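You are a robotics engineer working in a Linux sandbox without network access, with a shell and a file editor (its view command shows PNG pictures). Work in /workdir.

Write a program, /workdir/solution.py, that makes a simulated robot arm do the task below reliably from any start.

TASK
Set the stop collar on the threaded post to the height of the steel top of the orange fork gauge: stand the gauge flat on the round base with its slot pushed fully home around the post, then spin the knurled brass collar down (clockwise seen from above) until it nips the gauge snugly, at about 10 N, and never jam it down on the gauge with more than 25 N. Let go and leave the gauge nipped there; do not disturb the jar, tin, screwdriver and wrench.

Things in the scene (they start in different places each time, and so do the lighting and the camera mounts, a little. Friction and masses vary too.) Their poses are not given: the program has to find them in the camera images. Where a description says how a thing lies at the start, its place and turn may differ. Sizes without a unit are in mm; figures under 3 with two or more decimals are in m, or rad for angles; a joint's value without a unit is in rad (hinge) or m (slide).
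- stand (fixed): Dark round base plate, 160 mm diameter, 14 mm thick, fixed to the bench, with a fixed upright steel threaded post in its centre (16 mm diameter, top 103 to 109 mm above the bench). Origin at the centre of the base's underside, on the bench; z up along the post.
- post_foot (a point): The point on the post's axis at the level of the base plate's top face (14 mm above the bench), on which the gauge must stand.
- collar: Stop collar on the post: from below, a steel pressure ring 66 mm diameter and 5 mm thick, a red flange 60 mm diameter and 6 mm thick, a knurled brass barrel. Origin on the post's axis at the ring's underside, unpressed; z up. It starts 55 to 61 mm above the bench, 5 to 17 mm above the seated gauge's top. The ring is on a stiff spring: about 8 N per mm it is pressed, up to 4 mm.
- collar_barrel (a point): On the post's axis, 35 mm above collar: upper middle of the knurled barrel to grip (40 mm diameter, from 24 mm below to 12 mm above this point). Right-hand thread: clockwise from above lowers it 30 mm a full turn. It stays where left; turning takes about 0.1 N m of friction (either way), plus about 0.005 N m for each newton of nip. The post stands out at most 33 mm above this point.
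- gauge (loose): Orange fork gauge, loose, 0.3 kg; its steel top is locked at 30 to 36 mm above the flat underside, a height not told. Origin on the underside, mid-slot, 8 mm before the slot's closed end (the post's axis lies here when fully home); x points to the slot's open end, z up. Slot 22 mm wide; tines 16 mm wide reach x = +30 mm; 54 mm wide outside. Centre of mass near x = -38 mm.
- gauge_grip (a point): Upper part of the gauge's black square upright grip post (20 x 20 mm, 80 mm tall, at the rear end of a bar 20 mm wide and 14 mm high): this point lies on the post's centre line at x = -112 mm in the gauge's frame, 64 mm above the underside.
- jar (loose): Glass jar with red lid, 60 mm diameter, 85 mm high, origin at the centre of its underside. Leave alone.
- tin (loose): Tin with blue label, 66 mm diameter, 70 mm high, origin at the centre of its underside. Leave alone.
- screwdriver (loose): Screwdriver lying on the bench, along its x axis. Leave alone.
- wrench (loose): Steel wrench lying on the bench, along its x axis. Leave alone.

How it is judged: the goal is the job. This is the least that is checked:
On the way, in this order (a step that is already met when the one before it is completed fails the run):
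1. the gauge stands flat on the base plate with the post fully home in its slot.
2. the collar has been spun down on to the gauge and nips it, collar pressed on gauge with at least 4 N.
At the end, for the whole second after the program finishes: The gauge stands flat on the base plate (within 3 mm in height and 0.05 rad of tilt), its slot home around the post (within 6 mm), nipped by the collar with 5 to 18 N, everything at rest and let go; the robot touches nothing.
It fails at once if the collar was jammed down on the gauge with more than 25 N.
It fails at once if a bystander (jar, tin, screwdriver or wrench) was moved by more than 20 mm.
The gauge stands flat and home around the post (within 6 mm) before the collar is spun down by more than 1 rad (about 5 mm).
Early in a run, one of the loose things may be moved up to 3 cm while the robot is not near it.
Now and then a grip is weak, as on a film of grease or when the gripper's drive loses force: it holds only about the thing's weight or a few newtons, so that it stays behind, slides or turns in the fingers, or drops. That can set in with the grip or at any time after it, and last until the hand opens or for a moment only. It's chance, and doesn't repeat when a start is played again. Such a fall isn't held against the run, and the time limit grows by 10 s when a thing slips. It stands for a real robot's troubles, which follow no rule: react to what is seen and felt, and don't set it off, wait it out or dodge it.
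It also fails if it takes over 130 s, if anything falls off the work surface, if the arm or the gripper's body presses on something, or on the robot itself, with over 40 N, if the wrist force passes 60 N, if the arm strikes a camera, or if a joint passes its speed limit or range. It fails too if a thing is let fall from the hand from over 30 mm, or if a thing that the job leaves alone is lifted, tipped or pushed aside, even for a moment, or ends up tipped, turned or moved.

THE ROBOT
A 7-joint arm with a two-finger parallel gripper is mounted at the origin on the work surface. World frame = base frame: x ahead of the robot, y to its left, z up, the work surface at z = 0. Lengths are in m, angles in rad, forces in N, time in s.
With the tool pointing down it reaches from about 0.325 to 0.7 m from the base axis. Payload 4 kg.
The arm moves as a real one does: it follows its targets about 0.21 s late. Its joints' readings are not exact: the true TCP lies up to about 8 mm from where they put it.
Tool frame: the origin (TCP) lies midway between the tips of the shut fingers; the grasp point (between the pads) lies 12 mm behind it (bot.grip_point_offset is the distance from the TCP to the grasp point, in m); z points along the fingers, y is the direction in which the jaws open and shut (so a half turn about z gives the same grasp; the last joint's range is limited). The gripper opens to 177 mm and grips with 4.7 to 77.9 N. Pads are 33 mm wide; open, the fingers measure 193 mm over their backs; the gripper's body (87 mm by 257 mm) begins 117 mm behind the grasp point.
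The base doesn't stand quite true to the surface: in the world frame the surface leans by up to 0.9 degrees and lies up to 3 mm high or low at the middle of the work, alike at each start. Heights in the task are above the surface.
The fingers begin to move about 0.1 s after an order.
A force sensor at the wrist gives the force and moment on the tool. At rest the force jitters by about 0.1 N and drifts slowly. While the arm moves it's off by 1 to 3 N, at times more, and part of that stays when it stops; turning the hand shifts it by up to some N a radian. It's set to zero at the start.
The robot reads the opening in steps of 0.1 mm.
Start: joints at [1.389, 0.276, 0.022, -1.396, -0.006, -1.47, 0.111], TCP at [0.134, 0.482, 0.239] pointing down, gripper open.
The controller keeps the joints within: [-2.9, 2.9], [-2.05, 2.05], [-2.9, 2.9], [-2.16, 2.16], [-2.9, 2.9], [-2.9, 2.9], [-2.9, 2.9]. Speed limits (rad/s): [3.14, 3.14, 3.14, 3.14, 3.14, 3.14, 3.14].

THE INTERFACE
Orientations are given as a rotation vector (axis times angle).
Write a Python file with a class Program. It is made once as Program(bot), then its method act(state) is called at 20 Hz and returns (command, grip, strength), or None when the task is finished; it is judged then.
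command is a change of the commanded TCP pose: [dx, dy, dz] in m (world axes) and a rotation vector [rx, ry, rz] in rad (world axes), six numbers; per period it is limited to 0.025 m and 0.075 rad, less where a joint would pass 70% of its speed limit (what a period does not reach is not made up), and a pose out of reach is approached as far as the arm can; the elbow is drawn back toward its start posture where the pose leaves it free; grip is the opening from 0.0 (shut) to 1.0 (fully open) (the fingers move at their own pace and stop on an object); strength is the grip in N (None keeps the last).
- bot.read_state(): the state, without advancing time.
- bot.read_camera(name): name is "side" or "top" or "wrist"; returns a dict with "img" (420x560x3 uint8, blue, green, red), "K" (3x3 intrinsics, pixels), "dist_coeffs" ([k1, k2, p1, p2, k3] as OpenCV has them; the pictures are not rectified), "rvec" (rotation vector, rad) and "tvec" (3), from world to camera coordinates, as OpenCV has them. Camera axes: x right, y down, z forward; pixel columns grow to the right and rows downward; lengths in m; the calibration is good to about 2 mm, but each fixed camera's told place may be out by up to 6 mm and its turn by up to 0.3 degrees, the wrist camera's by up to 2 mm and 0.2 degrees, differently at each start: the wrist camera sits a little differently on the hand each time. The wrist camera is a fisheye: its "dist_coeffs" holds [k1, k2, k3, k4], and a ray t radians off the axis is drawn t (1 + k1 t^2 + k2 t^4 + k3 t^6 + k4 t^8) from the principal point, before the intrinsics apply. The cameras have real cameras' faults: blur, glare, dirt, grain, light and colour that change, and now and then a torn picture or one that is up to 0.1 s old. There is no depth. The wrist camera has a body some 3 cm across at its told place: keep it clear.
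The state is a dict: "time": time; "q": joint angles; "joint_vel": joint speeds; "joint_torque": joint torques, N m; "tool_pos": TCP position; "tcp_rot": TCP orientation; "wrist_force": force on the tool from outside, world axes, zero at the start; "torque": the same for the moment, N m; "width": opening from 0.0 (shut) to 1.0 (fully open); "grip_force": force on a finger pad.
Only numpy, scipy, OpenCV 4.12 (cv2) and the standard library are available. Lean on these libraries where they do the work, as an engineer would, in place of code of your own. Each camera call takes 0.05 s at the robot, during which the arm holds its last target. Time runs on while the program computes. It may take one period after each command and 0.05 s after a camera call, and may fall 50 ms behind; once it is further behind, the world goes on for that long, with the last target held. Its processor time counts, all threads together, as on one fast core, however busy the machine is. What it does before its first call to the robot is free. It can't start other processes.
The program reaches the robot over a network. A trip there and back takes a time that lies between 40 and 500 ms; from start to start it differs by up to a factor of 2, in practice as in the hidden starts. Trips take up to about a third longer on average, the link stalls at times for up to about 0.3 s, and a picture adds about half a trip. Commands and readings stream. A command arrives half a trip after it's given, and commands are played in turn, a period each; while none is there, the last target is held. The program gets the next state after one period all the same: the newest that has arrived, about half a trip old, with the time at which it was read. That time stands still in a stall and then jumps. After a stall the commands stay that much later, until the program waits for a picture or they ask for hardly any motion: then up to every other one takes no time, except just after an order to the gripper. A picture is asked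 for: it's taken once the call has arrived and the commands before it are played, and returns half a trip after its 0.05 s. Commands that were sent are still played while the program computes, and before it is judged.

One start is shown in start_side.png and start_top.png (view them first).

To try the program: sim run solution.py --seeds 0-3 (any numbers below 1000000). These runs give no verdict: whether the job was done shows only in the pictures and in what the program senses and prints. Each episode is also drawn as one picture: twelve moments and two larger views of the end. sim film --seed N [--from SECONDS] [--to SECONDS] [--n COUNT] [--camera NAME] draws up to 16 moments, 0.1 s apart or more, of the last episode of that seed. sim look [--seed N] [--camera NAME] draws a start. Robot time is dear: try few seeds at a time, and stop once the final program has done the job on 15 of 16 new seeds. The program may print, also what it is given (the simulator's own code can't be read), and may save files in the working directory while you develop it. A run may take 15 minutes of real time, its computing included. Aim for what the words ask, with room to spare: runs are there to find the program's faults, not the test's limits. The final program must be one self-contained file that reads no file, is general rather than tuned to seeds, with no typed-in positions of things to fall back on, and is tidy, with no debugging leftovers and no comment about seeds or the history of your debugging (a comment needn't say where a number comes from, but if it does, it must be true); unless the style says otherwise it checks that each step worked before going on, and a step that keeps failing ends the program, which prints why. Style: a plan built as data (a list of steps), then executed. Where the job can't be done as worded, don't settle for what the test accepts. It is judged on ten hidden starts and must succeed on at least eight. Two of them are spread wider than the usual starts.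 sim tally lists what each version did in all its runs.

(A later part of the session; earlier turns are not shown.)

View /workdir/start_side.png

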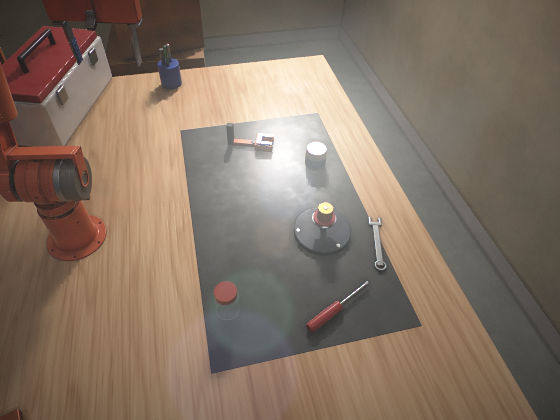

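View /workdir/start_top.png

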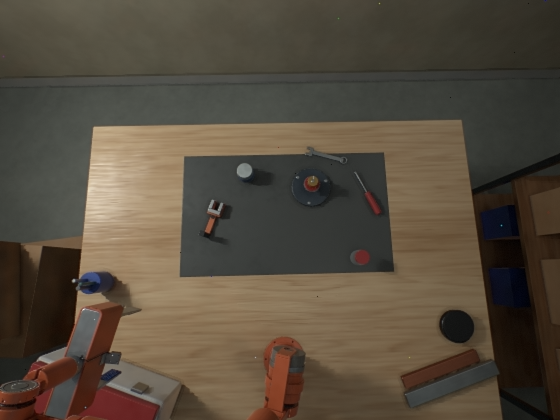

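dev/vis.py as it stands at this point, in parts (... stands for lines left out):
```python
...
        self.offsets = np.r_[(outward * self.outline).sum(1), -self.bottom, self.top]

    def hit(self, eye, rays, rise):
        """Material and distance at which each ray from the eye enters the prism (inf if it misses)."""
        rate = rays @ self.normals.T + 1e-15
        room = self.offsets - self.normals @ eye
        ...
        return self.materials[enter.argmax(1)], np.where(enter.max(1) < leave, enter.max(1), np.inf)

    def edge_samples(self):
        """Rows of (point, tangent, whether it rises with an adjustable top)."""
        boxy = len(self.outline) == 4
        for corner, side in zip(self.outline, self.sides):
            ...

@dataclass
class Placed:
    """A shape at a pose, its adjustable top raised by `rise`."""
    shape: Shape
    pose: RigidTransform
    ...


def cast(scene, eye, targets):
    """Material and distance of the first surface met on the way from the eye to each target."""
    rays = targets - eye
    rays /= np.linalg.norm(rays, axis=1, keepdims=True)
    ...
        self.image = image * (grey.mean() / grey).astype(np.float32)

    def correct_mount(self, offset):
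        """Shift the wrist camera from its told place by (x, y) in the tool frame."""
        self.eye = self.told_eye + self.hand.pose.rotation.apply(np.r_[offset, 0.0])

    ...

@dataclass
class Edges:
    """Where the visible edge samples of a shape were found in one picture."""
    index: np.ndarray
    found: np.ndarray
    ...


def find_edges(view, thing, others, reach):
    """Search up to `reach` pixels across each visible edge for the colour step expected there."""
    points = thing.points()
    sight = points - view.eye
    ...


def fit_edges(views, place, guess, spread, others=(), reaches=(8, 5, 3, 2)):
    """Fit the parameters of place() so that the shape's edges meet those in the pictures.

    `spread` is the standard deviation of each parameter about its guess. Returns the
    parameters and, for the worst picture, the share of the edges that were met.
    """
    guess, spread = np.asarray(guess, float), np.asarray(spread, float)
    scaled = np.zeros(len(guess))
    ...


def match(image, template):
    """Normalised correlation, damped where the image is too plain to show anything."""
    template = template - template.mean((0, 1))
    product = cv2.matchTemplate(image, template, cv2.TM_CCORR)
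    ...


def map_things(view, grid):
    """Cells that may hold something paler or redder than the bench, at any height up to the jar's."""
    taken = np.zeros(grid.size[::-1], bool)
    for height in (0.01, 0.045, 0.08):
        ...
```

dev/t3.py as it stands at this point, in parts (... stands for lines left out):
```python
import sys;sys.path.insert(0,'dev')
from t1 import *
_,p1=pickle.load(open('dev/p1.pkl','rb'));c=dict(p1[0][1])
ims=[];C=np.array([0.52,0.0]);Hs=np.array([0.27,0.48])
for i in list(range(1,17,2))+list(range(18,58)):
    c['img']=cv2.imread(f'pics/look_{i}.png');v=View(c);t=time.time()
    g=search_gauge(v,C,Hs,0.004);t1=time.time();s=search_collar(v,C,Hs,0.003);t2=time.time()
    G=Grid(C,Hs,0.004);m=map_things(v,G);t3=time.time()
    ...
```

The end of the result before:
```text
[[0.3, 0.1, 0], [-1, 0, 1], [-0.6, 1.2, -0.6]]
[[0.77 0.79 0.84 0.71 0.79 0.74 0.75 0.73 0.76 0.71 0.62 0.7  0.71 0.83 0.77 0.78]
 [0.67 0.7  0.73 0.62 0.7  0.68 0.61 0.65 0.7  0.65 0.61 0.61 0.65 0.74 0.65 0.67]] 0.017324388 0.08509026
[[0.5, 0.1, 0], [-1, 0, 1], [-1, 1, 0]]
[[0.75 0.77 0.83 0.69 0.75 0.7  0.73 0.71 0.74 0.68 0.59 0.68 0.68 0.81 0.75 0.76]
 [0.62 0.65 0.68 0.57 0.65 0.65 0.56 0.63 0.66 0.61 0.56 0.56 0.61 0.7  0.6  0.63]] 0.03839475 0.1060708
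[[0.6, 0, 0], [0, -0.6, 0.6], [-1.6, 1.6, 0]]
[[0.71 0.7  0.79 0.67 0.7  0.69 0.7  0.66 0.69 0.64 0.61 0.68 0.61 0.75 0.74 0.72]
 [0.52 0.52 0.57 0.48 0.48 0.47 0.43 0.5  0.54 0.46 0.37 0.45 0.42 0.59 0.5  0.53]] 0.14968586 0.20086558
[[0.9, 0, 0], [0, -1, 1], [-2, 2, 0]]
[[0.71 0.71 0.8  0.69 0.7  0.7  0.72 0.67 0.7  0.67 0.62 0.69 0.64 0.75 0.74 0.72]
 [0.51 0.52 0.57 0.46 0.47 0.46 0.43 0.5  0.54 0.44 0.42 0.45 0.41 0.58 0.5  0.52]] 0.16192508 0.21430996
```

```bash
cd /workdir; cat > solution.py <<'E'
"""Seat the fork gauge around the threaded post, then spin the stop collar down until it nips.

The top camera finds things roughly; shape models fitted to wrist pictures place them exactly;
the force sensor finds the plate, the end of the slot and the nip. The job is the list PLAN at
the end of the file, which Program executes. Units are m, rad, N and s; shapes are given in mm.
"""
from collections import Counter
from dataclasses import dataclass
from typing import Callable

import cv2
import numpy as np
from scipy.ndimage import gaussian_filter1d, map_coordinates, median_filter
from scipy.optimize import least_squares
from scipy.spatial.transform import RigidTransform, Rotation

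cv2.setNumThreads(1)

MM = 0.001
UP = np.array([0.0, 0.0, 1.0])

# The robot
PERIOD = 0.05
FULL_OPENING = 177 * MM
REACH = (0.35, 0.70)
WRIST_RANGE = 2.65                  # of the last joint's 2.9
HOVER = 0.14                        # TCP height that clears everything on the mat

# The stand and the collar
PLATE_RADIUS = 80 * MM
PLATE_HEIGHT = 14 * MM
COLLAR_HEIGHT = 58 * MM             # middle of its range at the start
BARREL_TOP = 47 * MM                # above the collar's underside
BARREL_GRIP = 23 * MM               # TCP above the collar's underside
BARREL_WIDTH = 40 * MM
LEAD = 30 * MM / (2 * np.pi)        # drop per radian
NIP = 10.0
NIP_PER_RADIAN = 8.0 / MM * LEAD
TORQUE_PER_NIP = 0.005
LEAST_SPIN, MOST_SPIN = 1.0, 4.6    # bounds on the turn before the ring meets the gauge

# The gauge, along its own x axis
TIPS, MASS_CENTRE, MIDDLE, GRIP_POST, TAIL = 30 * MM, -38 * MM, -46 * MM, -112 * MM, -122 * MM
GRIP_POST_WIDTH = 20 * MM
GRIP_HEIGHT = 46 * MM               # TCP above the gauge's underside

# The gauge's way in: distances of its origin from the post, heights above the plate
ENTRY = 120 * MM                    # tips short of the plate
STANDOFF = 70 * MM                  # tips over the plate, short of the ring
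CARRY_CLEARANCE = 10 * MM
SLIDE_CLEARANCE = 2.3 * MM


class Setback(Exception):
    """A step did not work."""


class GaugeLost(Setback):
    """The gauge is no longer firmly in the hand."""


# ---------------------------------------------------------------- geometry


def unit(angle):
    return np.stack([np.cos(angle), np.sin(angle), np.zeros_like(angle)], -1)


def wrap(angle):
    return (angle + np.pi) % (2 * np.pi) - np.pi


def bearing(vector):
    return np.arctan2(vector[..., 1], vector[..., 0])


def at_height(point, height):
    return np.array([point[0], point[1], height])


def ease(share):
    share = np.clip(share, 0, 1)
    return share * share * (3 - 2 * share)


def frame(position, yaw=0.0, pitch=0.0):
    return RigidTransform.from_components(position, Rotation.from_euler("ZY", [yaw, pitch]))


def heading_of(pose):
    return bearing(pose.rotation.apply([1, 0, 0]))


def pointing_down(yaw):
    return Rotation.from_euler("ZX", [yaw, np.pi])


# ---------------------------------------------------------------- shapes

GROUND, MASKED, ORANGE, STEEL, RED, BRASS = range(6)


def contrast_table():
    """Weights on (blue, green, red) under which the first material of a pair is the brighter."""
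    table = np.zeros((6, 6, 3))
    for first, second, weights in [
            (ORANGE, GROUND, (-1, 0, 1)), (ORANGE, STEEL, (-1, 0, 1)), (STEEL, GROUND, (1, 0, 0)),
            (RED, GROUND, (0, -1, 1)), (BRASS, GROUND, (-1, 0.5, 0.5)), (BRASS, RED, (-1, 1, 0))]:
        table[first, second] = weights
    return table - table.transpose(1, 0, 2)


CONTRAST = contrast_table()


class Prism:
    """A convex upright prism. Of a round or adjustable one, only the top rim counts as an edge."""

    def __init__(self, outline, heights, material, top_material=None, adjustable=False):
        self.outline = MM * np.asarray(outline, float)
        self.bottom, self.top = MM * np.asarray(heights, float)
        self.materials = np.array([material] * (len(outline) + 1) + [top_material or material])
        self.adjustable = adjustable
        self.sides = np.roll(self.outline, -1, axis=0) - self.outline
        outward = self.sides[:, ::-1] * (1, -1)
        self.normals = np.vstack([np.pad(outward, ((0, 0), (0, 1))), -UP, UP])
        self.offsets = np.r_[(outward * self.outline).sum(1), -self.bottom, self.top]

    def hit(self, eye, rays, rise):
        """Material and distance at which each ray from the eye enters the prism (inf if it misses)."""
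        rate = rays @ self.normals.T + 1e-15
        room = self.offsets - self.normals @ eye
        room[-1] += rise * self.adjustable
        enter = np.where(rate < 0, room / rate, 0.0)
        leave = np.where(rate > 0, room / rate, np.inf).min(1)
        return self.materials[enter.argmax(1)], np.where(enter.max(1) < leave, enter.max(1), np.inf)

    def edge_samples(self):
        """Rows of (point, tangent, whether it rises with an adjustable top)."""
        for corner, side in zip(self.outline, self.sides):
            edges = [(np.r_[corner, self.top], np.r_[side, 0])]
            if len(self.outline) == 4 and not self.adjustable:
                edges += [(np.r_[corner, self.bottom], np.r_[side, 0]),
                          (np.r_[corner, self.bottom], (self.top - self.bottom) * UP)]
            for start, span in edges:
                length = np.linalg.norm(span)
                count = max(1, round(length / (3.5 * MM)))
                for share in (np.arange(count) + 0.5) / count:
                    yield np.r_[start + share * span, span / length, self.adjustable]


def box(x, y, z, *materials, adjustable=False):
    return Prism([(x[0], y[0]), (x[1], y[0]), (x[1], y[1]), (x[0], y[1])], z, *materials, adjustable=adjustable)


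def disc(radius, z, *materials, x=0.0):
    angles = np.linspace(0, 2 * np.pi, 40, endpoint=False)
    return Prism(np.c_[x + radius * np.cos(angles), radius * np.sin(angles)], z, *materials)


class Shape:
    def __init__(self, *prisms):
        self.prisms = prisms
        rows = [row for prism in prisms if prism.materials[-1] > MASKED for row in prism.edge_samples()]
        rows = np.reshape(rows, (-1, 7))
        self.points, self.tangents, self.rises = rows[:, :3], rows[:, 3:6], rows[:, 6:]


@dataclass
class Placed:
    """A shape at a pose, its adjustable top raised by `rise`."""
    shape: Shape
    pose: RigidTransform
    rise: float = 0.0

    def points(self):
        return self.pose.apply(self.shape.points + self.rise * self.shape.rises * UP)


# The sides of the steel top mirror the orange fork, and those of the barrel the red flange.
GAUGE = Shape(
    box((-122, -28), (-10, 10), (0, 14), ORANGE),
    box((-28, -8), (-27, 27), (0, 24), ORANGE),
    box((-8, 30), (11, 27), (0, 24), ORANGE),
    box((-8, 30), (-27, -11), (0, 24), ORANGE),
    box((-23, -8), (-25, 25), (24, 33), ORANGE, STEEL, adjustable=True),
    box((-8, 30), (13, 25), (24, 33), ORANGE, STEEL, adjustable=True),
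    box((-8, 30), (-25, -13), (24, 33), ORANGE, STEEL, adjustable=True),
    disc(10, (14, 22), MASKED, x=-36),
    box((-124, -100), (-12, 12), (0, 82), MASKED))

COLLAR = Shape(
    disc(33, (0, 5), GROUND),
    disc(30, (5, 11), RED),
    disc(20, (11, 47), RED, BRASS))


def hand_shape(opening):
    """What the fingers and the gripper's body hide from the wrist camera, in the tool frame."""
    inner = opening / 2 / MM
    return Shape(box((-19, 19), (inner - 2, inner + 12), (-130, 2), MASKED),
                 box((-19, 19), (-inner - 12, 2 - inner), (-130, 2), MASKED),
                 box((-20, 20), (-130, 130), (-160, -129), MASKED))


def cast(scene, eye, targets):
    """Material and distance of the first surface met on the way from the eye to each target."""
    rays = targets - eye
    rays /= np.linalg.norm(rays, axis=1, keepdims=True)
    materials, ranges = np.full(len(rays), GROUND), np.full(len(rays), np.inf)
    for thing in scene:
        inverse = thing.pose.inv()
        local_eye, local_rays = inverse.apply(eye), inverse.rotation.apply(rays)
        for prism in thing.shape.prisms:
            material, distance = prism.hit(local_eye, local_rays, thing.rise)
            materials, ranges = np.where(distance < ranges, material, materials), np.minimum(distance, ranges)
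    return materials, ranges


# ---------------------------------------------------------------- pictures


class Grid:
    """A level grid of cells: columns run along x, rows along y."""

    def __init__(self, centre, half_size, step):
        self.corner = np.asarray(centre[:2]) - half_size
        self.step = step
        self.size = tuple(int(n) for n in np.broadcast_to(2 * np.asarray(half_size) / step, 2))
        self.xy = self.corner + step * np.stack(np.meshgrid(*map(np.arange, self.size)), -1)

    def cells(self, points):
        return (np.asarray(points)[..., :2] - self.corner) / self.step


class View:
    """A white-balanced picture with its calibration and, for the wrist camera, the hand."""

    def __init__(self, shot, hand=None):
        self.hand = hand
        self.lens = cv2 if hand is None else cv2.fisheye
        self.matrix = np.asarray(shot["K"], float)
        self.distortion = np.asarray(shot["dist_coeffs"], float)
        self.rvec = np.asarray(shot["rvec"], float).ravel()
        self.rotation = Rotation.from_rotvec(self.rvec).as_matrix()
        self.eye = self.told_eye = -self.rotation.T @ np.ravel(shot["tvec"])
        image = shot["img"].astype(np.float32)
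        pixels = image[100:300:4, 140:420:4].reshape(-1, 3) + 1
        saturation = np.ptp(pixels, axis=1) / pixels.max(1)
        grey = np.median(pixels[saturation <= np.quantile(saturation, 0.6)], axis=0)
        self.image = image * (grey.mean() / grey).astype(np.float32)

    def correct_mount(self, offset):
        """Shift the wrist camera from its told place by (x, y) in the tool frame."""
        self.eye = self.told_eye + self.hand.pose.rotation.apply(np.r_[offset, 0.0])

    def project(self, points):
        points = np.reshape(points - self.eye, (-1, 1, 3))
        return self.lens.projectPoints(points, self.rvec, np.zeros(3), self.matrix, self.distortion)[0][:, 0]

    def sample(self, pixels):
        return cv2.remap(self.image, pixels.astype(np.float32), None, cv2.INTER_LINEAR,
                         borderMode=cv2.BORDER_REPLICATE)

    def plan(self, grid, height):
        """The picture resampled on a grid at the given height."""
        to_camera = self.rotation @ np.c_[grid.step * np.eye(3)[:, :2], np.r_[grid.corner, height] - self.eye]
        return self.sample(np.dstack(self.lens.initUndistortRectifyMap(
            self.matrix, self.distortion, np.eye(3), np.linalg.inv(to_camera), grid.size, cv2.CV_32FC1)))


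# ---------------------------------------------------------------- rough search by template

PAINT = {GROUND: (80, 80, 80), MASKED: (60, 60, 60), ORANGE: (70, 115, 215), STEEL: (160, 160, 160),
         RED: (70, 70, 205), BRASS: (85, 170, 205)}
CHANNELS = np.float32([[0.9, 0, 0], [0, -1, 1], [-2, 2, 0]])    # paleness, redness, yellowness


def features(image):
    return cv2.GaussianBlur(cv2.transform(image, CHANNELS), None, 0.7)


def bare_bench(image, step):
    return cv2.medianBlur(np.clip(image, 0, 255).astype(np.uint8), int(0.14 / step) | 1).astype(np.float32)


def foreground(view, grid, height):
    """Features of the plan view in which the bare bench, mat or wood, comes out as zero."""
    image = view.plan(grid, height)
    bench = bare_bench(image, grid.step)
    excess = features(image - bench)
    presence = np.clip(np.linalg.norm(excess, axis=2, keepdims=True) / (0.25 * bench[..., 1:2] + 5) - 0.3, 0, 1)
    return excess + presence * features(bench) * np.float32([0, 1, 1])


def sketch(shape, grid, slant=(0, 0)):
    """Features of the shape painted from above, displaced by `slant` per unit of height."""
    fine = np.full((4 * grid.size[1], 4 * grid.size[0], 3), PAINT[GROUND], np.float32)
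    for prism in sorted(shape.prisms, key=lambda prism: prism.top):
        for height, material in ((prism.bottom, prism.materials[0]), (prism.top, prism.materials[-1])):
            outline = 4 * grid.cells(prism.outline + height * np.asarray(slant)) + 1.5
            cv2.fillConvexPoly(fine, outline.round().astype(np.int32), PAINT[material])
    return features(cv2.resize(fine, grid.size, interpolation=cv2.INTER_AREA))


def match(image, template):
    """Normalised correlation, damped where the image is too plain to show anything."""
    template = template - template.mean((0, 1))
    product = cv2.matchTemplate(image, template, cv2.TM_CCORR)
    rows, columns = template.shape[:2]
    mean, square = (cv2.boxFilter(x, -1, (columns, rows), anchor=(0, 0))[:product.shape[0], :product.shape[1]]
                    for x in (image, image * image))
    variance = np.maximum(square - mean * mean, 0).sum(2) + 0.04 * template.var((0, 1)).sum()
    return product / np.sqrt(variance * rows * columns) / np.linalg.norm(template)


def search_gauge(view, centre, half_size, step, height=0.022):
    """The pose at which the gauge matches best within half_size of centre, and the score."""
    window = Grid((-0.042, 0), np.array([0.084, 0.042]), step)
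    template = sketch(GAUGE, window)
    grid = Grid(centre, np.max(half_size) + 0.13, step)
    image = foreground(view, grid, height)
    best_pose, best_score = None, -np.inf
    for heading in np.linspace(-np.pi, np.pi, 40, endpoint=False):
        turn = cv2.getRotationMatrix2D(grid.cells(centre), np.degrees(heading), 1.0)
        scores = match(cv2.warpAffine(image, turn, grid.size), template)
        origins = np.stack(np.meshgrid(*map(np.arange, scores.shape[::-1])), -1) + window.cells((0, 0))
        origins = grid.corner + step * cv2.transform(origins, cv2.invertAffineTransform(turn))
        scores[(np.abs(origins - centre[:2]) > half_size).any(2)] = -1
        if scores.max() > best_score:
            best_pose = frame(at_height(origins.reshape(-1, 2)[scores.argmax()], 0.0), heading)
            best_score = scores.max()
    return best_pose, best_score


def search_collar(view, centre, half_size, step):
    """The place at which the collar matches best within half_size of centre, and the score."""
    for reach in (half_size, 0.03):
        slant = (centre[:2] - view.eye[:2]) / (view.eye[2] - COLLAR_HEIGHT - BARREL_TOP)
        window = Grid(0.025 * slant, 0.054, step)
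        grid = Grid(centre, reach + 0.054, step)
        scores = match(foreground(view, grid, COLLAR_HEIGHT), sketch(COLLAR, window, slant))
        centre = grid.xy[np.unravel_index(scores.argmax(), scores.shape)] - window.corner
    return at_height(centre, COLLAR_HEIGHT), scores.max()


def map_things(view, grid):
    """Cells that may hold something paler or redder than the bench, at any height up to the jar's."""
    taken = np.zeros(grid.size[::-1], bool)
    for height in (0.01, 0.045, 0.08):
        image = cv2.GaussianBlur(view.plan(grid, height), None, 0.8)
        bench = bare_bench(image, grid.step)
        blue, green, red = cv2.split((image - bench) / (bench[..., 1:2] + 30))
        taken |= blue - np.maximum(red - blue, 0) > 0.16
        taken |= np.minimum(red - green, red + blue - 2 * green) > 0.16
    return cv2.morphologyEx(taken.astype(np.uint8), cv2.MORPH_OPEN, np.ones((3, 3))) > 0


# ---------------------------------------------------------------- exact fit to edges

GOOD_FIT = 0.5      # share of a shape's visible edges that must be met in the picture


@dataclass
class Edges:
    """Where the visible edge samples of a shape were found in one picture."""
    index: np.ndarray
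    found: np.ndarray
    normals: np.ndarray
    weights: np.ndarray


def find_edges(view, thing, others, reach):
    """Search up to `reach` pixels across each visible edge for the colour step expected there."""
    points = thing.points()
    sight = points - view.eye
    tangents = thing.pose.rotation.apply(thing.shape.tangents)
    across = np.cross(sight, tangents)
    across *= 0.7 * MM / np.linalg.norm(across, axis=1, keepdims=True)
    materials, ranges = cast([thing, view.hand, *others], view.eye,
                             np.vstack([points, points + across, points - across]))
    contrast = CONTRAST[tuple(materials.reshape(3, -1)[1:])]
    unhidden = ranges[:len(points)] > np.linalg.norm(sight, axis=1) - 0.5 * MM
    pixels = view.project(points)
    in_picture = ((pixels > 4) & (pixels < np.array(view.image.shape[1::-1]) - 5)).all(1)
    index = np.flatnonzero(contrast.any(1) & unhidden & in_picture)
    if len(index) < 12:
        return None

    pixels = pixels[index]
    along = view.project(points[index] + MM * tangents[index]) - pixels
    along /= np.linalg.norm(along, axis=1, keepdims=True)
    normals = along[:, ::-1] * (1, -1)
    normals *= np.sign(((view.project(points[index] + across[index]) - pixels) * normals).sum(1))[:, None]
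    steps = np.arange(-reach - 2, reach + 2.1, 0.25)
    probes = pixels + steps[:, None, None] * normals
    colours = np.mean([view.sample(probes + shift * along) for shift in (-1.2, 0, 1.2)], axis=0)
    slopes = 4 * gaussian_filter1d((colours * contrast[index]).sum(2), 2.5, axis=0, order=1)
    nearest_strong = (slopes * np.exp(-0.5 * (steps[:, None] / reach) ** 2))[8:-8].argmax(0) + 8
    around = np.abs(np.arange(len(steps))[:, None] - nearest_strong) <= 3
    peak = np.where(around, slopes, -np.inf).argmax(0)
    weights = np.clip((slopes[peak, np.arange(len(index))] - 2) / 8, 0, 1) * (np.abs(steps[peak]) <= reach)
    return Edges(index, pixels + steps[peak, None] * normals, normals, weights)


def fit_edges(views, place, guess, spread, others=()):
    """Fit the parameters of place() so that the shape's edges meet those in the pictures.

    `spread` is each parameter's standard deviation about its guess. Returns the parameters
    and the share of the edges that were met in the worst picture.
    """
    guess, spread = np.asarray(guess, float), np.asarray(spread, float)

    def misses(change):
        points = place(guess + spread * change).points()
        return [((view.project(points[e.index]) - e.found) * e.normals).sum(1) for view, e in zip(views, edges)]

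    def residuals(change):
        return np.concatenate([miss * e.weights for miss, e in zip(misses(change), edges)] + [change])

    change = np.zeros(len(guess))
    for reach in (10, 6, 3, 2):
        thing = place(guess + spread * change)
        edges = [find_edges(view, thing, others, reach) for view in views]
        if any(e is None for e in edges):
            return guess, 0.0
        change = least_squares(residuals, change, loss="cauchy", f_scale=reach / 3, ftol=1e-3, max_nfev=10).x
    met = min(np.mean((np.abs(miss) < 1.3) & (e.weights > 0.25)) for miss, e in zip(misses(change), edges))
    return guess + spread * change, met


def fit_collar(view, guess):
    """The centre of the collar's underside, or None."""
    centre, met = fit_edges([view], lambda p: Placed(COLLAR, frame(p)), guess, (0.006, 0.006, 0.003))
    return centre if met > GOOD_FIT else None


def fit_gauge(view, guess, collar, height_spread=0.003, pitch_spread=0.004):
    """The gauge's pose, or None."""
    def place(p):
        return Placed(GAUGE, frame(p[:3], p[3], p[4]), p[5])

    start = np.r_[guess.translation, guess.rotation.as_euler("ZYX")[:2], 0.0]
    spread = (0.008, 0.008, height_spread, 0.08, pitch_spread, 0.002)
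    parameters, met = fit_edges([view], place, start, spread, [Placed(COLLAR, frame(collar))])
    return place(parameters).pose if met > GOOD_FIT else None


def read_mark(view, collar):
    """The bearing of the white mark on top of the barrel, or None."""
    angles = np.linspace(-np.pi, np.pi, 240, endpoint=False)
    points = collar + BARREL_TOP * UP + np.linspace(11 * MM, 17 * MM, 5)[:, None, None] * unit(angles)
    paleness = view.sample(view.project(points).reshape(5, -1, 2)).min(2).mean(0)
    ridge = gaussian_filter1d(paleness - median_filter(paleness, 61, mode="wrap"), 4, mode="wrap")
    angle = angles[ridge.argmax()]
    rival = ridge[np.abs(wrap(angles - angle)) > 0.5].max()
    return angle if ridge.max() > max(8, 2 * rival) else None


# ---------------------------------------------------------------- the arm


@dataclass
class Reading:
    time: float
    position: np.ndarray
    rotation: Rotation
    yaw: float
    wrench: np.ndarray
    opening: float
    grip_force: float


class Arm:
    """Keeps the commanded pose and the readings. Motions are generators of commands."""

    def __init__(self, bot):
        self.bot = bot
        self.readings = []
        self.bias = np.zeros((3, 6))
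        self.opening, self.strength = FULL_OPENING, None
        state = bot.read_state()
        self.observe(state)
        self.adopt_reading()
        self.wrist_offset = state["q"][-1] - bearing(self.position) + self.yaw

    @property
    def now(self):
        return self.readings[-1]

    def observe(self, state):
        if self.readings and state["time"] <= self.now.time:
            return
        rotation = Rotation.from_rotvec(state["tcp_rot"])
        yaw = bearing(rotation.apply([1, 0, 0]))
        if self.readings:
            yaw = self.now.yaw + wrap(yaw - self.now.yaw)
        self.readings.append(Reading(
            state["time"], np.array(state["tool_pos"]), rotation, yaw,
            np.r_[state["wrist_force"], state["torque"]], state["width"] * FULL_OPENING, state["grip_force"]))

    def adopt_reading(self):
        """Take the pose at which the arm has come to rest as the commanded one."""
        self.position, self.rotation, self.yaw = self.now.position, self.now.rotation, self.now.yaw

    def wrist_angle(self, position, yaw):
        """The last joint's angle at a pose with the tool pointing down."""
        return bearing(position) - yaw + self.wrist_offset

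    def nearest_yaw(self, position, yaw):
        """The given yaw, give or take whole turns, that puts the last joint nearest its middle."""
        angle = self.wrist_angle(position, yaw)
        return yaw + angle - wrap(angle)

    def learn_bias(self):
        """Fit how the force sensor's zero moves with the hand's yaw, from the free motion so far."""
        yaws = np.array([reading.yaw for reading in self.readings])
        terms = np.c_[np.ones(len(yaws)), np.cos(yaws), np.sin(yaws)]
        self.bias = np.linalg.lstsq(terms, [reading.wrench for reading in self.readings], rcond=None)[0]

    def wrench(self, reading):
        return reading.wrench - np.array([1, np.cos(reading.yaw), np.sin(reading.yaw)]) @ self.bias

    def force(self, count=3):
        return np.mean([self.wrench(reading)[:3] for reading in self.readings[-count:]], axis=0)

    def picture(self, camera):
        shot = self.bot.read_camera(camera)
        self.observe(self.bot.read_state())
        if camera != "wrist":
            return View(shot)
        pose = RigidTransform.from_components(self.now.position, self.now.rotation)
        return View(shot, Placed(hand_shape(self.now.opening), pose))

    def command(self, position, yaw):
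        rotation = pointing_down(yaw)
        change = np.r_[position - self.position, (rotation * self.rotation.inv()).as_rotvec()]
        self.position, self.rotation, self.yaw = position, rotation, yaw
        return change, self.opening / FULL_OPENING, self.strength

    def hold(self, duration):
        for _ in range(round(duration / PERIOD)):
            yield self.command(self.position, self.yaw)

    def settle(self):
        """Hold until the readings show that the arm has arrived, or has stopped short."""
        for tick in range(round(2.0 / PERIOD)):
            recent = self.readings[-4:]
            still = np.ptp([np.r_[r.position, 0.1 * r.yaw] for r in recent], axis=0).max() < 0.4 * MM
            near = np.linalg.norm(np.r_[self.now.position - self.position, 0.1 * (self.now.yaw - self.yaw)]) < 2 * MM
            if still and near and tick >= 6:
                return
            yield self.command(self.position, self.yaw)

    def move(self, position, yaw=None, speed=0.3):
        """An eased straight move whose peak speed is at most `speed`."""
        start, start_yaw = self.position, self.yaw
        turn = 0.0 if yaw is None else yaw - start_yaw
        distance = np.linalg.norm(position - start)
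        duration = max(1.5 * distance / speed, 1.5 * abs(turn) / 1.3, np.sqrt(6 * distance / 0.6), 0.3)
        for share in ease(np.linspace(0, 1, int(duration / PERIOD) + 2)[1:]):
            yield self.command(start + share * (position - start), start_yaw + share * turn)

    def creep(self, direction, distance, speed, limit, zero, give=0.0):
        """Advance until the force, counted from `zero`, opposes by `limit`; return whether it did.

        The command never runs far ahead of the readings, so a stalled link cannot drive the tool
        into what it has met. With `give` (m/s per N) the tool yields to forces from the side.
        """
        start = self.position
        for _ in range(round((2 * distance / speed + 3) / PERIOD)):
            force = self.force() - zero
            if -force @ direction > limit:
                return True
            if (self.position - start) @ direction >= distance:
                return False
            lead = (self.position - self.now.position) @ direction
            aside = force - (force @ direction) * direction
            aside -= np.clip(aside, -1.0, 1.0)
            velocity = speed * direction * (lead < 0.7 * speed + 2.5 * MM) + give * np.clip(aside, -5, 5)
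            yield self.command(self.position + velocity * PERIOD, self.yaw)
        return False

    def grip(self, opening, strength=None):
        """Order the fingers and wait until they have moved and stopped."""
        self.opening, self.strength = opening, strength or self.strength
        before = self.now.opening
        for _ in range(round(2.5 / PERIOD)):
            yield self.command(self.position, self.yaw)
            stopped = np.ptp([reading.opening for reading in self.readings[-3:]]) < 0.4 * MM
            if stopped and abs(self.now.opening - before) > 3 * MM:
                return


# ---------------------------------------------------------------- carrying the gauge

# Points around the gauge and the fingers on it, in the gauge's frame.
FOOTPRINT = MM * np.array([(x, side * y) for x, y in [(30, 27), (0, 27), (-28, 27), (-85, 17), (-132, 17)]
                           for side in (-1, 1)])


@dataclass
class Route:
    """A curve for the gauge's middle, and a turn that is made over a part of it."""
    start: np.ndarray
    via: np.ndarray
    end: np.ndarray
    heading: float
    turn: np.ndarray
    turn_from: np.ndarray
    turn_span: np.ndarray

    def at(self, share):
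        """The gauge's origin and heading after a share of the time."""
        way = ease(share)[..., None]
        middle = (1 - way) ** 2 * self.start + 2 * way * (1 - way) * self.via + way ** 2 * self.end
        heading = self.heading + self.turn * ease((share - self.turn_from) / self.turn_span)
        return middle - MIDDLE * unit(heading), heading

    def duration(self):
        length = np.linalg.norm(self.via - self.start, axis=-1) + np.linalg.norm(self.end - self.via, axis=-1)
        return 1.5 * np.maximum(np.maximum(length / 0.2, np.abs(self.turn) / self.turn_span / 1.1), 1.0)


def plan_route(arm, gauge, post, room):
    """The hand's yaw for the grasp, and the best low route from there to the edge of the plate.

    The jaws close along the gauge's length, so that its overhanging weight cannot twist it in
    the fingers. `room` gives the distance from any point to the nearest bystander.
    """
    heading, start, post = heading_of(gauge), at_height(gauge.apply([MIDDLE, 0, 0]), 0), at_height(post, 0)
    bends, turn_parts = (-0.16, -0.06, 0, 0.06, 0.16), np.array([(0, 1), (0.35, 0.65), (0, 0.65), (0.3, 0.4)])
    options = np.meshgrid(np.arange(-4.5, 4.6, 0.15), bends, bends, range(len(turn_parts)))
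    turn, bend_x, bend_y, part = (option.reshape(-1, 1) for option in options)
    end = post + (MIDDLE - ENTRY) * unit(heading + turn)
    via = (start + end) / 2 + np.stack([bend_x, bend_y, 0 * bend_x], -1)
    routes = Route(start, via, end, heading, turn, turn_parts[part, 0], turn_parts[part, 1])

    origins, headings = routes.at(np.linspace(0, 1, 18))
    carried = origins.shape[1]
    way_in = post - np.array([0.08, 0.04, 0])[:, None] * unit(heading + turn)
    origins, headings = np.hstack([origins, way_in]), np.hstack([headings] + [heading + turn] * 3)
    outline = (origins[..., None, :2] + FOOTPRINT[:, :1] * unit(headings)[..., None, :2]
               + FOOTPRINT[:, 1:] * unit(headings + np.pi / 2)[..., None, :2])
    hands = origins + GRIP_POST * unit(headings)
    radius = np.linalg.norm(hands, axis=-1)

    def shortfall(margin, wanted):
        return np.maximum(np.minimum(wanted, margin[:, :1]) - margin, 0).max(1)

    clearance = room(outline).min(-1)
    off_plate = np.linalg.norm(outline[:, :carried] - post[:2], axis=-1).min(-1) - PLATE_RADIUS
    cost = (routes.duration()[:, 0] + 300 * shortfall(clearance, 0.055) + 1000 * shortfall(clearance, 0.025)
            + 100 * np.maximum(0.055 - clearance, 0).mean(1) + 500 * shortfall(off_plate, 0.01)
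            + 2000 * shortfall(np.minimum(radius - REACH[0], REACH[1] - radius), 0.01))

    choices = []
    for side in (-1, 1):
        yaw = arm.nearest_yaw(hands[0, 0], heading + side * np.pi / 2)
        wrist = arm.wrist_angle(hands, yaw + headings - heading)
        total = cost + abs(yaw - arm.yaw) + 0.5 * wrist[:, -1] + 1000 * np.maximum(np.abs(wrist).max(1) - WRIST_RANGE, 0)
        choices.append((total.min(), yaw, total.argmin()))
    _, yaw, i = min(choices)
    return yaw, Route(start, via[i, 0], end[i, 0], heading, turn[i, 0], *turn_parts[part[i, 0]])


def resting_pose(gauge, post):
    """How a gauge at this place stands: on the bench, on the plate, or leaning on the plate's rim."""
    ahead, aside, _ = gauge.inv().apply(post)
    chord = PLATE_RADIUS ** 2 - max(abs(aside) - 0.02, 0) ** 2
    rim = ahead - np.sqrt(chord) if chord > 0 and ahead > MASS_CENTRE else np.inf
    if rim > TIPS:
        height, pitch = 0.0, 0.0
    elif rim < MASS_CENTRE:
        height, pitch = PLATE_HEIGHT, 0.0
    else:
        pitch = -np.arctan(PLATE_HEIGHT / (rim - TAIL))
        height = TAIL * np.sin(pitch)
    return frame(at_height(gauge.translation, height), heading_of(gauge), pitch)


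# ---------------------------------------------------------------- feeling the nip


class Thread:
    """Tracks the torque on the thread during one grip of the collar. Angles are clockwise from the grip."""

    def __init__(self, arm):
        self.arm = arm
        self.start_yaw = arm.yaw
        self.yaw_read = arm.now.yaw
        self.seen = len(arm.readings)
        self.rest_angle = 0.0
        self.samples = []

    def angle(self):
        return self.yaw_read - self.arm.now.yaw

    def commanded(self):
        return self.start_yaw - self.arm.yaw

    def update(self):
        """Keep (angle, torque) of the new readings at which the hand was turning steadily."""
        readings = self.arm.readings[self.seen - 1:]
        self.seen = len(self.arm.readings)
        for before, reading in zip(readings, readings[1:]):
            angle = self.yaw_read - reading.yaw
            if (before.yaw - reading.yaw) / (reading.time - before.time) < 0.03:
                self.rest_angle = angle
            elif angle > self.rest_angle + 0.012:
                # A pull or push along the post also works on the thread, through its lead.
                wrench = self.arm.wrench(reading)
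                torque = -reading.rotation.apply(UP) @ (wrench[3:] + LEAD * wrench[:3])
                self.samples.append((angle, torque))

    def nip(self, friction):
        """The nip at the latest reading: the torque above friction, carried on along the ring's spring."""
        if friction is None or len(self.samples) < 3:
            return None
        angle, torque = np.mean(self.samples[-6:], axis=0)
        return (torque - friction) / TORQUE_PER_NIP + (self.angle() - angle) * NIP_PER_RADIAN


# ---------------------------------------------------------------- the steps


class Job:
    """What is known of the scene, and the steps. Each step checks its result and may raise Setback."""

    def __init__(self, arm):
        self.arm = arm
        self.home = arm.position, arm.yaw
        self.mount = np.zeros(2)    # the wrist camera's offset from its told place
        self.collar = None          # centre of the collar's underside
        self.gauge = None           # the gauge's pose when last seen or let go
        self.room = None            # distance from points to the nearest bystander
        self.grasp_yaw = self.route = None
        self.in_hand = None         # the gauge's pose in the tool frame, while it is held
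        self.overhang = None        # moment of the held gauge's weight
        self.plate_level = None     # TCP height at which the held gauge stands on the plate
        self.aim = 0.0              # sideways correction learned from a blocked slide
        self.mark = None            # bearing of the collar's mark
        self.spun = 0.0
        self.friction = None
        self.nip = None

    # Looking

    def look(self, measure, what):
        """Take wrist pictures until measure(view) gives a result."""
        yield from self.arm.hold(0.4)
        for _ in range(3):
            view = self.arm.picture("wrist")
            view.correct_mount(self.mount)
            result = measure(view)
            if result is not None:
                return result
            yield from self.arm.hold(0.1)
        raise Setback(f"the wrist camera cannot make out {what}")

    def hover_to_see(self, point, yaw):
        """Hover with the point in the clear part of the wrist picture, ahead of the fingers."""
        position = at_height(point, 0) - 0.06 * unit(yaw)
        radius = np.linalg.norm(position)
        yield from self.arm.move(at_height(position * np.clip(radius, *REACH) / radius, HOVER), yaw)

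    def survey(self):
        arm = self.arm
        if np.linalg.norm(arm.position - self.home[0]) > 0.01:
            yield from arm.move(*self.home)
            yield from arm.hold(0.4)
        view = arm.picture("top")
        centre, half_size = np.array([0.5, 0.0]), np.array([0.3, 0.5])
        self.collar, collar_score = search_collar(view, centre, half_size, 0.003)
        self.gauge, gauge_score = search_gauge(view, centre, half_size, 0.0045)
        if min(collar_score, gauge_score) < 0.4:
            raise Setback("the top camera does not show both the collar and the gauge")

        grid = Grid(centre, half_size + 0.1, 0.004)
        cells = np.pad(grid.xy, ((0, 0), (0, 0), (0, 1))).reshape(-1, 3)
        along, aside, _ = self.gauge.inv().apply(cells).T
        known = (np.abs(along - MIDDLE) < 0.1) & (np.abs(aside) < np.where(along > -0.055, 0.052, 0.037))
        known |= np.linalg.norm((cells - self.collar)[:, :2], axis=1) < PLATE_RADIUS + 0.012
        free = ~map_things(view, grid) | known.reshape(grid.size[::-1])
        distances = grid.step * cv2.distanceTransform(free.astype(np.uint8), cv2.DIST_L2, 5)
        self.room = lambda points: map_coordinates(distances, np.moveaxis(grid.cells(points), -1, 0)[::-1], order=0)

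    def measure_stand(self):
        """See the collar at two yaws of the hand, which also shows how the camera sits on the hand."""
        arm = self.arm
        views = []

        def find(view):
            guess, _ = search_collar(view, self.collar, 0.045, 0.002)
            centre = fit_collar(view, guess)
            return None if centre is None else (view, centre)

        for swing in (1.3, -1.2):
            yield from arm.move(at_height(self.collar, HOVER + 0.005), bearing(self.collar) + swing)
            view, self.collar = yield from self.look(find, "the collar")
            views.append(view)
            arm.adopt_reading()

        def place(parameters):
            for view in views:
                view.correct_mount(parameters[3:])
            return Placed(COLLAR, frame(parameters[:3]))

        parameters, met = fit_edges(views, place, np.r_[self.collar, self.mount], (0.006, 0.006, 0.004, 0.002, 0.002))
        if met < GOOD_FIT:
            raise Setback("the two pictures of the collar disagree")
        self.collar, self.mount = parameters[:3], parameters[3:]

    # The gauge

    def held_gauge(self):
        """The held gauge's origin and heading at the commanded pose."""
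        pose = RigidTransform.from_components(self.arm.position, self.arm.rotation) * self.in_hand
        return pose.translation, heading_of(pose)

    def to_go(self):
        """How far the held gauge's origin is short of the post, by the latest reading."""
        origin, heading = self.held_gauge()
        return (self.collar - origin + self.arm.position - self.arm.now.position) @ unit(heading)

    def hanging_moment(self):
        axis = self.in_hand.rotation.apply([0, 1, 0])
        return np.mean([self.arm.wrench(r)[3:] @ r.rotation.apply(axis) for r in self.arm.readings[-8:]])

    def holding(self, motion, hanging=False):
        """Run a motion while watching that the gauge stays in the fingers."""
        while True:
            if abs(self.arm.now.opening - GRIP_POST_WIDTH) > 2.5 * MM:
                raise GaugeLost("the fingers are not shut squarely on the gauge")
            if hanging and self.hanging_moment() < 0.4 * self.overhang:
                raise GaugeLost("the gauge's weight has left the hand")
            try:
                yield next(motion)
            except StopIteration as done:
                return done.value

    def release_gauge(self):
        """Lower the gauge if it hangs in the hand, let go and rise."""
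        arm = self.arm
        yield from arm.settle()
        if self.hanging_moment() > 0.1:
            depth = arm.position[2] - self.plate_level + PLATE_HEIGHT + 4 * MM
            yield from arm.creep(-UP, depth, 0.006, 2.0, arm.force(6))
            yield from arm.move(at_height(arm.position, arm.now.position[2]))
        origin, heading = self.held_gauge()
        self.gauge, self.in_hand = frame(origin, heading), None
        yield from arm.grip(0.055)
        yield from arm.move(at_height(arm.position, HOVER))

    def find_gauge(self):
        arm = self.arm
        if self.in_hand is not None:
            yield from self.release_gauge()
        arm.opening = FULL_OPENING
        yaw = arm.yaw if self.route else plan_route(arm, self.gauge, self.collar, self.room)[0]
        middle = self.gauge.apply([MIDDLE, 0, 0])
        yield from self.hover_to_see(middle, yaw)

        def find(view):
            rough, _ = search_gauge(view, middle, 0.1, 0.0025)
            for guess in (resting_pose(rough, self.collar), resting_pose(self.gauge, self.collar)):
                on_bench = guess.translation[2] == 0
                pose = fit_gauge(view, guess, self.collar, 0.004, 0.004 if on_bench else 0.03)
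                if pose is not None:
                    return pose
            return None

        self.gauge = yield from self.look(find, "the gauge")
        if self.route is None:
            arm.learn_bias()
        self.grasp_yaw, self.route = plan_route(arm, self.gauge, self.collar, self.room)

    def grasp_gauge(self):
        arm = self.arm
        grip_point = self.gauge.apply([GRIP_POST, 0, GRIP_HEIGHT + 0.012]) - 0.012 * UP
        rest_height = resting_pose(self.gauge, self.collar).apply([GRIP_POST, 0, 0])[2]
        under_ring = np.linalg.norm((self.collar - self.gauge.translation)[:2]) < STANDOFF
        arm.opening = 0.055
        yield from arm.move(at_height(grip_point, HOVER - 0.015), self.grasp_yaw)
        yield from arm.move(grip_point, speed=0.1)
        yield from arm.hold(0.3)
        yield from arm.grip(0.0, 20.0)
        hand = RigidTransform.from_components(arm.position, arm.rotation)
        heading = heading_of(self.gauge)
        self.in_hand = hand.inv() * frame(arm.position - GRIP_POST * unit(heading) - GRIP_HEIGHT * UP, heading)
        self.plate_level = arm.now.position[2] + PLATE_HEIGHT - rest_height
        if abs(arm.now.opening - GRIP_POST_WIDTH) > 8 * MM:
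            raise GaugeLost("the fingers missed the grip post")

        arm.strength = 65.0
        yield from arm.move(at_height(arm.position, self.plate_level + (SLIDE_CLEARANCE if under_ring else CARRY_CLEARANCE)),
                            speed=0.05)
        yield from arm.settle()
        yield from arm.hold(0.2)
        self.overhang = self.hanging_moment()
        if self.overhang < 0.1 and not under_ring:
            raise GaugeLost("the gauge did not come up with the hand")

    def carry_gauge(self):
        """Carry the gauge low, so that it lands upright if it slips, unless it already faces the post."""
        ahead, aside, _ = self.gauge.inv().apply(self.collar)
        if -0.01 < ahead < ENTRY + 0.01 and abs(aside) < 0.015:
            return
        arm, route = self.arm, self.route
        height = arm.position[2]

        def follow():
            for share in np.linspace(0, 1, int(route.duration() / PERIOD) + 2)[1:]:
                origin, heading = route.at(share)
                if np.linalg.norm(arm.force(4)[:2]) > 8:
                    raise Setback("the gauge ran into something")
                yield arm.command(at_height(origin + GRIP_POST * unit(heading), height),
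                                  self.grasp_yaw + heading - route.heading)

        yield from self.holding(follow(), hanging=True)

    def line_up(self):
        """See how the gauge sits in the hand, and aim its slot at the post from the standoff."""
        arm = self.arm
        origin, heading = self.held_gauge()
        short = STANDOFF - (self.collar - origin) @ unit(heading)
        if short > 0:
            yield from self.holding(arm.move(arm.position - short * unit(heading), speed=0.05))

        def find(view):
            pose = fit_gauge(view, view.hand.pose * self.in_hand, self.collar, 0.006, 0.02)
            return None if pose is None else view.hand.pose.inv() * pose

        seen = yield from self.holding(self.look(find, "the gauge in the hand"))
        sag = seen.translation[2] - self.in_hand.translation[2]
        tilt = np.arccos(-seen.rotation.apply(UP)[2])
        if abs(sag) > 7 * MM or tilt > 0.05 or self.hanging_moment() < 0.1:
            raise GaugeLost("the gauge has shifted in the fingers")
        self.in_hand, self.overhang = seen, self.hanging_moment()
        self.plate_level += max(sag, 0.0)

        origin, heading = self.held_gauge()
        shift = self.collar - STANDOFF * unit(heading) + self.aim * unit(heading + np.pi / 2) - origin
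        yield from self.holding(arm.move(at_height(arm.position + shift, self.plate_level + 7 * MM), speed=0.1))
        yield from self.holding(arm.settle())

    def touch_plate(self):
        """Feel for the plate with the tines, then lift them just clear of it."""
        arm = self.arm
        if self.hanging_moment() < 0.6 * self.overhang:
            raise GaugeLost("the gauge no longer hangs free")
        zero = arm.force(6)
        if not (yield from self.holding(arm.creep(-UP, 18 * MM, 0.004, 1.5, zero))):
            raise GaugeLost("the gauge met no plate")
        self.plate_level = arm.now.position[2] + 0.3 * MM
        yield from self.holding(arm.move(at_height(arm.position, self.plate_level + SLIDE_CLEARANCE + 0.4 * MM)))
        yield from self.holding(arm.hold(0.8))
        for _ in range(round(2.5 / PERIOD)):
            if arm.now.position[2] > self.plate_level + 1.0 * MM and abs(arm.force(4)[2] - zero[2]) < 0.8:
                return
            yield from self.holding(arm.hold(PERIOD))
        raise GaugeLost("the gauge did not lift off the plate again")

    def slide_home(self):
        arm = self.arm
        _, heading = self.held_gauge()
        forward, left, zero = unit(heading), unit(heading + np.pi / 2), arm.force(4)
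        met = yield from self.holding(arm.creep(forward, self.to_go() - 6 * MM, 0.013, 4.0, zero, 0.3 * MM))
        if not met:
            met = yield from self.holding(arm.creep(forward, 15 * MM, 0.004, 3.0, zero, 0.3 * MM))
        short, push_aside = self.to_go(), (arm.force() - zero) @ left
        yield from arm.move(arm.position - ((arm.position - arm.now.position) @ forward - 0.5 * MM) * forward)
        if not met or short < -5 * MM:
            raise GaugeLost("the end of the slot was not felt")
        if short > 4 * MM:
            self.aim += 2.5 * MM * np.clip(push_aside, -1, 1)
            raise Setback(f"the gauge was blocked {short / MM:.0f} mm short of home")

    def set_gauge_down(self):
        """Let go, and check by eye that the gauge stands home."""
        yield from self.release_gauge()
        yield from self.hover_to_see(self.gauge.apply([-0.02, 0, 0]), self.arm.yaw)

        def find(view):
            collar = fit_collar(view, self.collar)
            if collar is None:
                return None
            gauge = fit_gauge(view, self.gauge, collar)
            return None if gauge is None else (gauge, collar)

        self.gauge, collar = yield from self.look(find, "the seated gauge")
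        off = np.linalg.norm((self.gauge.translation - collar)[:2])
        if off > 4.5 * MM:
            raise Setback(f"the gauge stands {off / MM:.0f} mm from home")

    # The collar

    def see_collar(self, view):
        """The collar's centre and its mark's bearing (None if that cannot be read), or None."""
        centre = fit_collar(view, self.collar)
        return None if centre is None else (centre, read_mark(view, centre))

    def leave_collar(self):
        yield from self.arm.grip(0.075)
        yield from self.arm.move(at_height(self.arm.position, HOVER - 0.005))

    def grip_collar(self):
        """Wind the wrist back far enough for the rest of the spin, and take hold of the barrel."""
        arm = self.arm
        if arm.position[2] < HOVER - 0.02:
            yield from self.leave_collar()
        arm.opening = 0.075
        wrist = arm.wrist_angle(self.collar, arm.yaw)
        yaw = arm.yaw + max(wrist - (WRIST_RANGE - MOST_SPIN + self.spun), 0)
        yield from arm.move(at_height(self.collar, HOVER - 0.005), yaw)
        self.collar, self.mark = yield from self.look(self.see_collar, "the collar")
        error = arm.now.position - arm.position
        yield from arm.move(self.collar + BARREL_GRIP * UP - np.clip(error, -MM, MM) / 2, speed=0.1)
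        yield from arm.hold(0.3)
        yield from arm.grip(0.0, 35.0)
        if abs(arm.now.opening - BARREL_WIDTH) > 3 * MM:
            raise Setback("the fingers are not on the barrel")

    def turn_by(self, angle):
        """One period of screw motion, yielding a little to side and axial loads."""
        arm = self.arm
        force = arm.force(6)
        load = np.clip(force - np.clip(force, -3, 3), -10, 10)
        position = arm.position - angle * LEAD * UP + load * (0.1, 0.1, 0.03) * MM * PERIOD
        return arm.command(position, arm.yaw - angle)

    def stroke(self, thread, length):
        """Turn clockwise by `length`, or less if the nip is reached, and come to rest.

        The command leads the readings by no more than the turn that is left to the wanted nip.
        """
        end, highest, idle = thread.commanded() + length, 0.0, 0
        while idle < 2.5 / PERIOD:
            thread.update()
            nip = thread.nip(self.friction)
            if self.friction is None:
                goal = end
            elif nip is None:
                goal = 0.08
            else:
                highest = max(highest, nip)
                goal = thread.angle() + min((NIP - nip) / NIP_PER_RADIAN, max((NIP - highest) / NIP_PER_RADIAN, 0.06))
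            left = min(goal, end) - thread.commanded()
            lead = thread.commanded() - thread.angle()
            if left < 0.01 and lead < 0.012:
                return
            step = np.clip(min(left, 0.22 - lead), 0, 0.27 * PERIOD)
            idle = idle + 1 if step < 0.001 else 0
            yield self.turn_by(step)

    def spin_collar(self):
        """Turn in strokes; after each, the mark must show that the collar has followed the hand."""
        arm = self.arm
        thread = Thread(arm)
        for _ in range(12):
            length = 0.9 if self.friction is not None else max(LEAST_SPIN - 0.15 - self.spun, 0.25)
            length = min(length, WRIST_RANGE + 0.1 - arm.wrist_angle(arm.position, arm.yaw))
            if length < 0.1 or self.spun > MOST_SPIN + 0.3:
                raise Setback("the collar has not met the gauge")
            before, first_sample = thread.angle(), len(thread.samples)
            yield from self.stroke(thread, length)
            turned = thread.angle() - before
            self.nip = thread.nip(self.friction)

            self.collar = self.collar - turned * LEAD * UP
            seen = self.see_collar(arm.picture("wrist"))
            mark = None if seen is None else seen[1]
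            lag = 0.0 if mark is None or self.mark is None else wrap(mark - self.mark + turned)
            self.mark = mark if mark is not None or self.mark is None else self.mark - turned
            self.spun += turned - lag
            self.collar = self.collar + lag * LEAD * UP

            if self.nip is not None and self.nip > NIP + 4.5:
                for _ in range(round((self.nip / NIP_PER_RADIAN) / 0.01)):
                    yield self.turn_by(-0.01)
                yield from arm.settle()
                raise Setback(f"the nip came out at {self.nip:.0f} N and was eased off")
            if self.nip is not None and self.nip > NIP - 1.5:
                return
            torques = [torque for _, torque in thread.samples[first_sample:]]
            followed = lag < 0.1 or (self.friction is None and lag < 0.35 * turned)
            if followed and turned > (0.2 if self.friction is None else 0.7) and torques:
                self.friction = np.median(torques)
            if lag >= 0.1:
                raise Setback(f"the fingers slipped {lag:.2f} rad on the barrel")
        raise Setback("the nip does not build up")

    def let_go(self):
        """Relax the arm, leave the collar, and check that it stayed where it was set."""
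        arm = self.arm
        yield from self.leave_collar()
        _, mark = yield from self.look(self.see_collar, "the collar")
        if mark is not None and self.mark is not None and abs(wrap(mark - self.mark)) > 0.12:
            raise Setback("the collar turned as it was let go")
        if np.linalg.norm(arm.force()) > 5:
            raise Setback("the hand is not free")


# ---------------------------------------------------------------- the plan


@dataclass(frozen=True)
class Step:
    name: str
    run: Callable
    retry_from: str
    tries: int = 3


PLAN = [
    Step("survey", Job.survey, retry_from="survey"),
    Step("measure the stand", Job.measure_stand, retry_from="survey"),
    Step("find the gauge", Job.find_gauge, retry_from="survey"),
    Step("grasp the gauge", Job.grasp_gauge, retry_from="find the gauge", tries=4),
    Step("carry the gauge", Job.carry_gauge, retry_from="find the gauge", tries=4),
    Step("line up", Job.line_up, retry_from="find the gauge", tries=4),
    Step("touch the plate", Job.touch_plate, retry_from="find the gauge"),
    Step("slide home", Job.slide_home, retry_from="line up", tries=4),
    Step("set the gauge down", Job.set_gauge_down, retry_from="find the gauge"),
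    Step("grip the collar", Job.grip_collar, retry_from="grip the collar"),
    Step("spin the collar", Job.spin_collar, retry_from="grip the collar", tries=5),
    Step("let go", Job.let_go, retry_from="grip the collar", tries=2),
]
AFTER_LOSING_THE_GAUGE = "find the gauge"


class Program:
    def __init__(self, bot):
        self.arm = Arm(bot)
        self.job = Job(self.arm)
        self.commands = self.execute(PLAN)

    def act(self, state):
        self.arm.observe(state)
        return next(self.commands, None)

    def execute(self, plan):
        names = [step.name for step in plan]
        failures = Counter()
        index = 0
        while index < len(plan):
            step = plan[index]
            try:
                yield from step.run(self.job)
                index += 1
            except Setback as setback:
                failures[step.name] += 1
                print(f"{self.arm.now.time:.1f} s, {step.name}: {setback}")
                if failures[step.name] >= step.tries:
                    print(f"Giving up: '{step.name}' failed {step.tries} times.")
                    return
                index = names.index(AFTER_LOSING_THE_GAUGE if isinstance(setback, GaugeLost) else step.retry_from)
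        print(f"Done: the collar was spun {self.job.spun:.2f} rad and nips the gauge with {self.job.nip:.1f} N.")
E
cat > dev/hook.py <<'E'


# ---- development logging
import pickle, time as _time, traceback
np.set_printoptions(precision=4, suppress=True, linewidth=200)
LOG = dict(shots=[], cmds=[], fits=[], steps=[], threads=[], routes=[])
_fit = fit_edges
def fit_edges(views, place, guess, spread, others=()):
    p, m = _fit(views, place, guess, spread, others)
    LOG['fits'].append((len(LOG['shots']) - 1, np.array(guess), p, m)); return p, m
_T = Thread
class Thread(_T):
    def __init__(s, arm):
        _T.__init__(s, arm); LOG['threads'].append((s.yaw_read, s.samples))
_pr = plan_route
def plan_route(*a):
    r = _pr(*a); LOG['routes'].append((r[0], dict(r[1].__dict__))); return r
class _Bot:
    def __init__(s, b): s.b = b
    def read_state(s): return s.b.read_state()
    def read_camera(s, n):
        c = s.b.read_camera(n); LOG['shots'].append((n, c, s.b.read_state())); return c
def _wrap(step):
    def run(job):
        LOG['steps'].append((step.name, job.arm.now.time))
        yield from step.run(job)
        LOG[step.name] = dict(collar=job.collar, mount=job.mount, gauge=job.gauge.as_matrix(), plate=job.plate_level, pos=job.arm.now.position, in_hand=None if job.in_hand is None else job.in_hand.as_matrix(), friction=job.friction, togo=None if job.in_hand is None else job.to_go(), overhang=job.overhang,nip=job.nip,spun=job.spun)
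    return Step(step.name, run, step.retry_from, step.tries)
PLAN = [_wrap(s) for s in PLAN]
_P = Program
def FAULT(prog, r): return r
class Program(_P):
    def __init__(s, bot):
        _P.__init__(s, _Bot(bot)); s.name = '%d' % (np.abs(np.array(bot.read_state()['q'])).sum() * 1e6 % 1e6); print('LOG', s.name); s.n = 0
    def save(s):
        LOG['readings'] = [(r.time, r.position, r.rotation.as_rotvec(), r.yaw, r.wrench, r.opening, r.grip_force) for r in s.arm.readings]; LOG['bias'] = s.arm.bias
        pickle.dump(LOG, open('/workdir/dev/log_%s.pkl' % s.name, 'wb'))
    def act(s, st):
        try: r = _P.act(s, st)
        except Exception:
            print(traceback.format_exc()); r = None
        LOG['cmds'].append((st['time'], s.arm.position, s.arm.yaw, np.array(st['q'])))
        s.n += 1
        if r is None or s.n % 400 == 0: s.save()
        if r is None: print(' '.join('%s@%.0f' % (n.split()[0], t) for n, t in LOG['steps']))
        return r and FAULT(s, r)
E
cat > dev/go.sh <<'E'
#!/bin/bash
# usage: go.sh seeds [fault file]
cd /workdir; cat solution.py dev/hook.py $2 > dev/logged.py
sim run dev/logged.py --seeds $1 | tee dev/last.txt
awk '/^seed [0-9]+:/{s=$2; sub(":","",s)} /LOG /{system("mv dev/log_" $2 ".pkl dev/s" s ".pkl")}' dev/last.txt
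E
chmod +x dev/go.sh
cat > dev/t5.py <<'E'
import sys;sys.path.insert(0,'.')
from solution import *
import pickle,time,solution
_,p1=pickle.load(open('dev/p1.pkl','rb'));c=dict(p1[0][1])
class B:
    def read_state(s): return p1[0][2]
    def read_camera(s,n): return c
ims=[]
def draw(j,yaw,r,v):
    G=Grid((0.5,0),np.array([0.33,0.48]),0.002);im=np.clip(v.plan(G,0.02)*1.3,0,255).astype('u1')
    im[j.room(G.xy)==0]//=np.array([1,3,1],'u1')
    for s in np.linspace(0,1,9):
        o,h=r.at(s);P=frame(o,h).apply(np.pad(FOOTPRINT[[0,4,8,9,5,1]],((0,0),(0,1))));cv2.polylines(im,[G.cells(P).astype('i4')],True,(0,255,int(255*s)))
    im=np.ascontiguousarray(im.transpose(1,0,2)[::-1,::-1]);cv2.putText(im,'T%.1f turn%.1f q7 %.1f'%(r.duration(),r.turn,j.arm.wrist_angle(r.start,yaw)),(5,15),0,0.5,(255,255,255));return im
for i in [1,3,7,11,13,18,21,24,25,32,35,37,39,41,44,45,47,49,50,57,52,31,43,9]:
    c['img']=cv2.imread(f'pics/look_{i}.png');j=Job(Arm(B()));t=time.process_time();list(j.survey());t1=time.process_time()
    j.arm.yaw=bearing(j.collar)-1.2
    yaw,r=plan_route(j.arm,j.gauge,j.collar,j.room);t2=time.process_time();ims.append(draw(j,yaw,r,View(c)))
print(t1-t,t2-t1)
cv2.imwrite('dev/a.png',np.vstack([np.hstack(ims[i:i+4]) for i in range(0,24,4)]))
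E
python3 dev/t5.py
```

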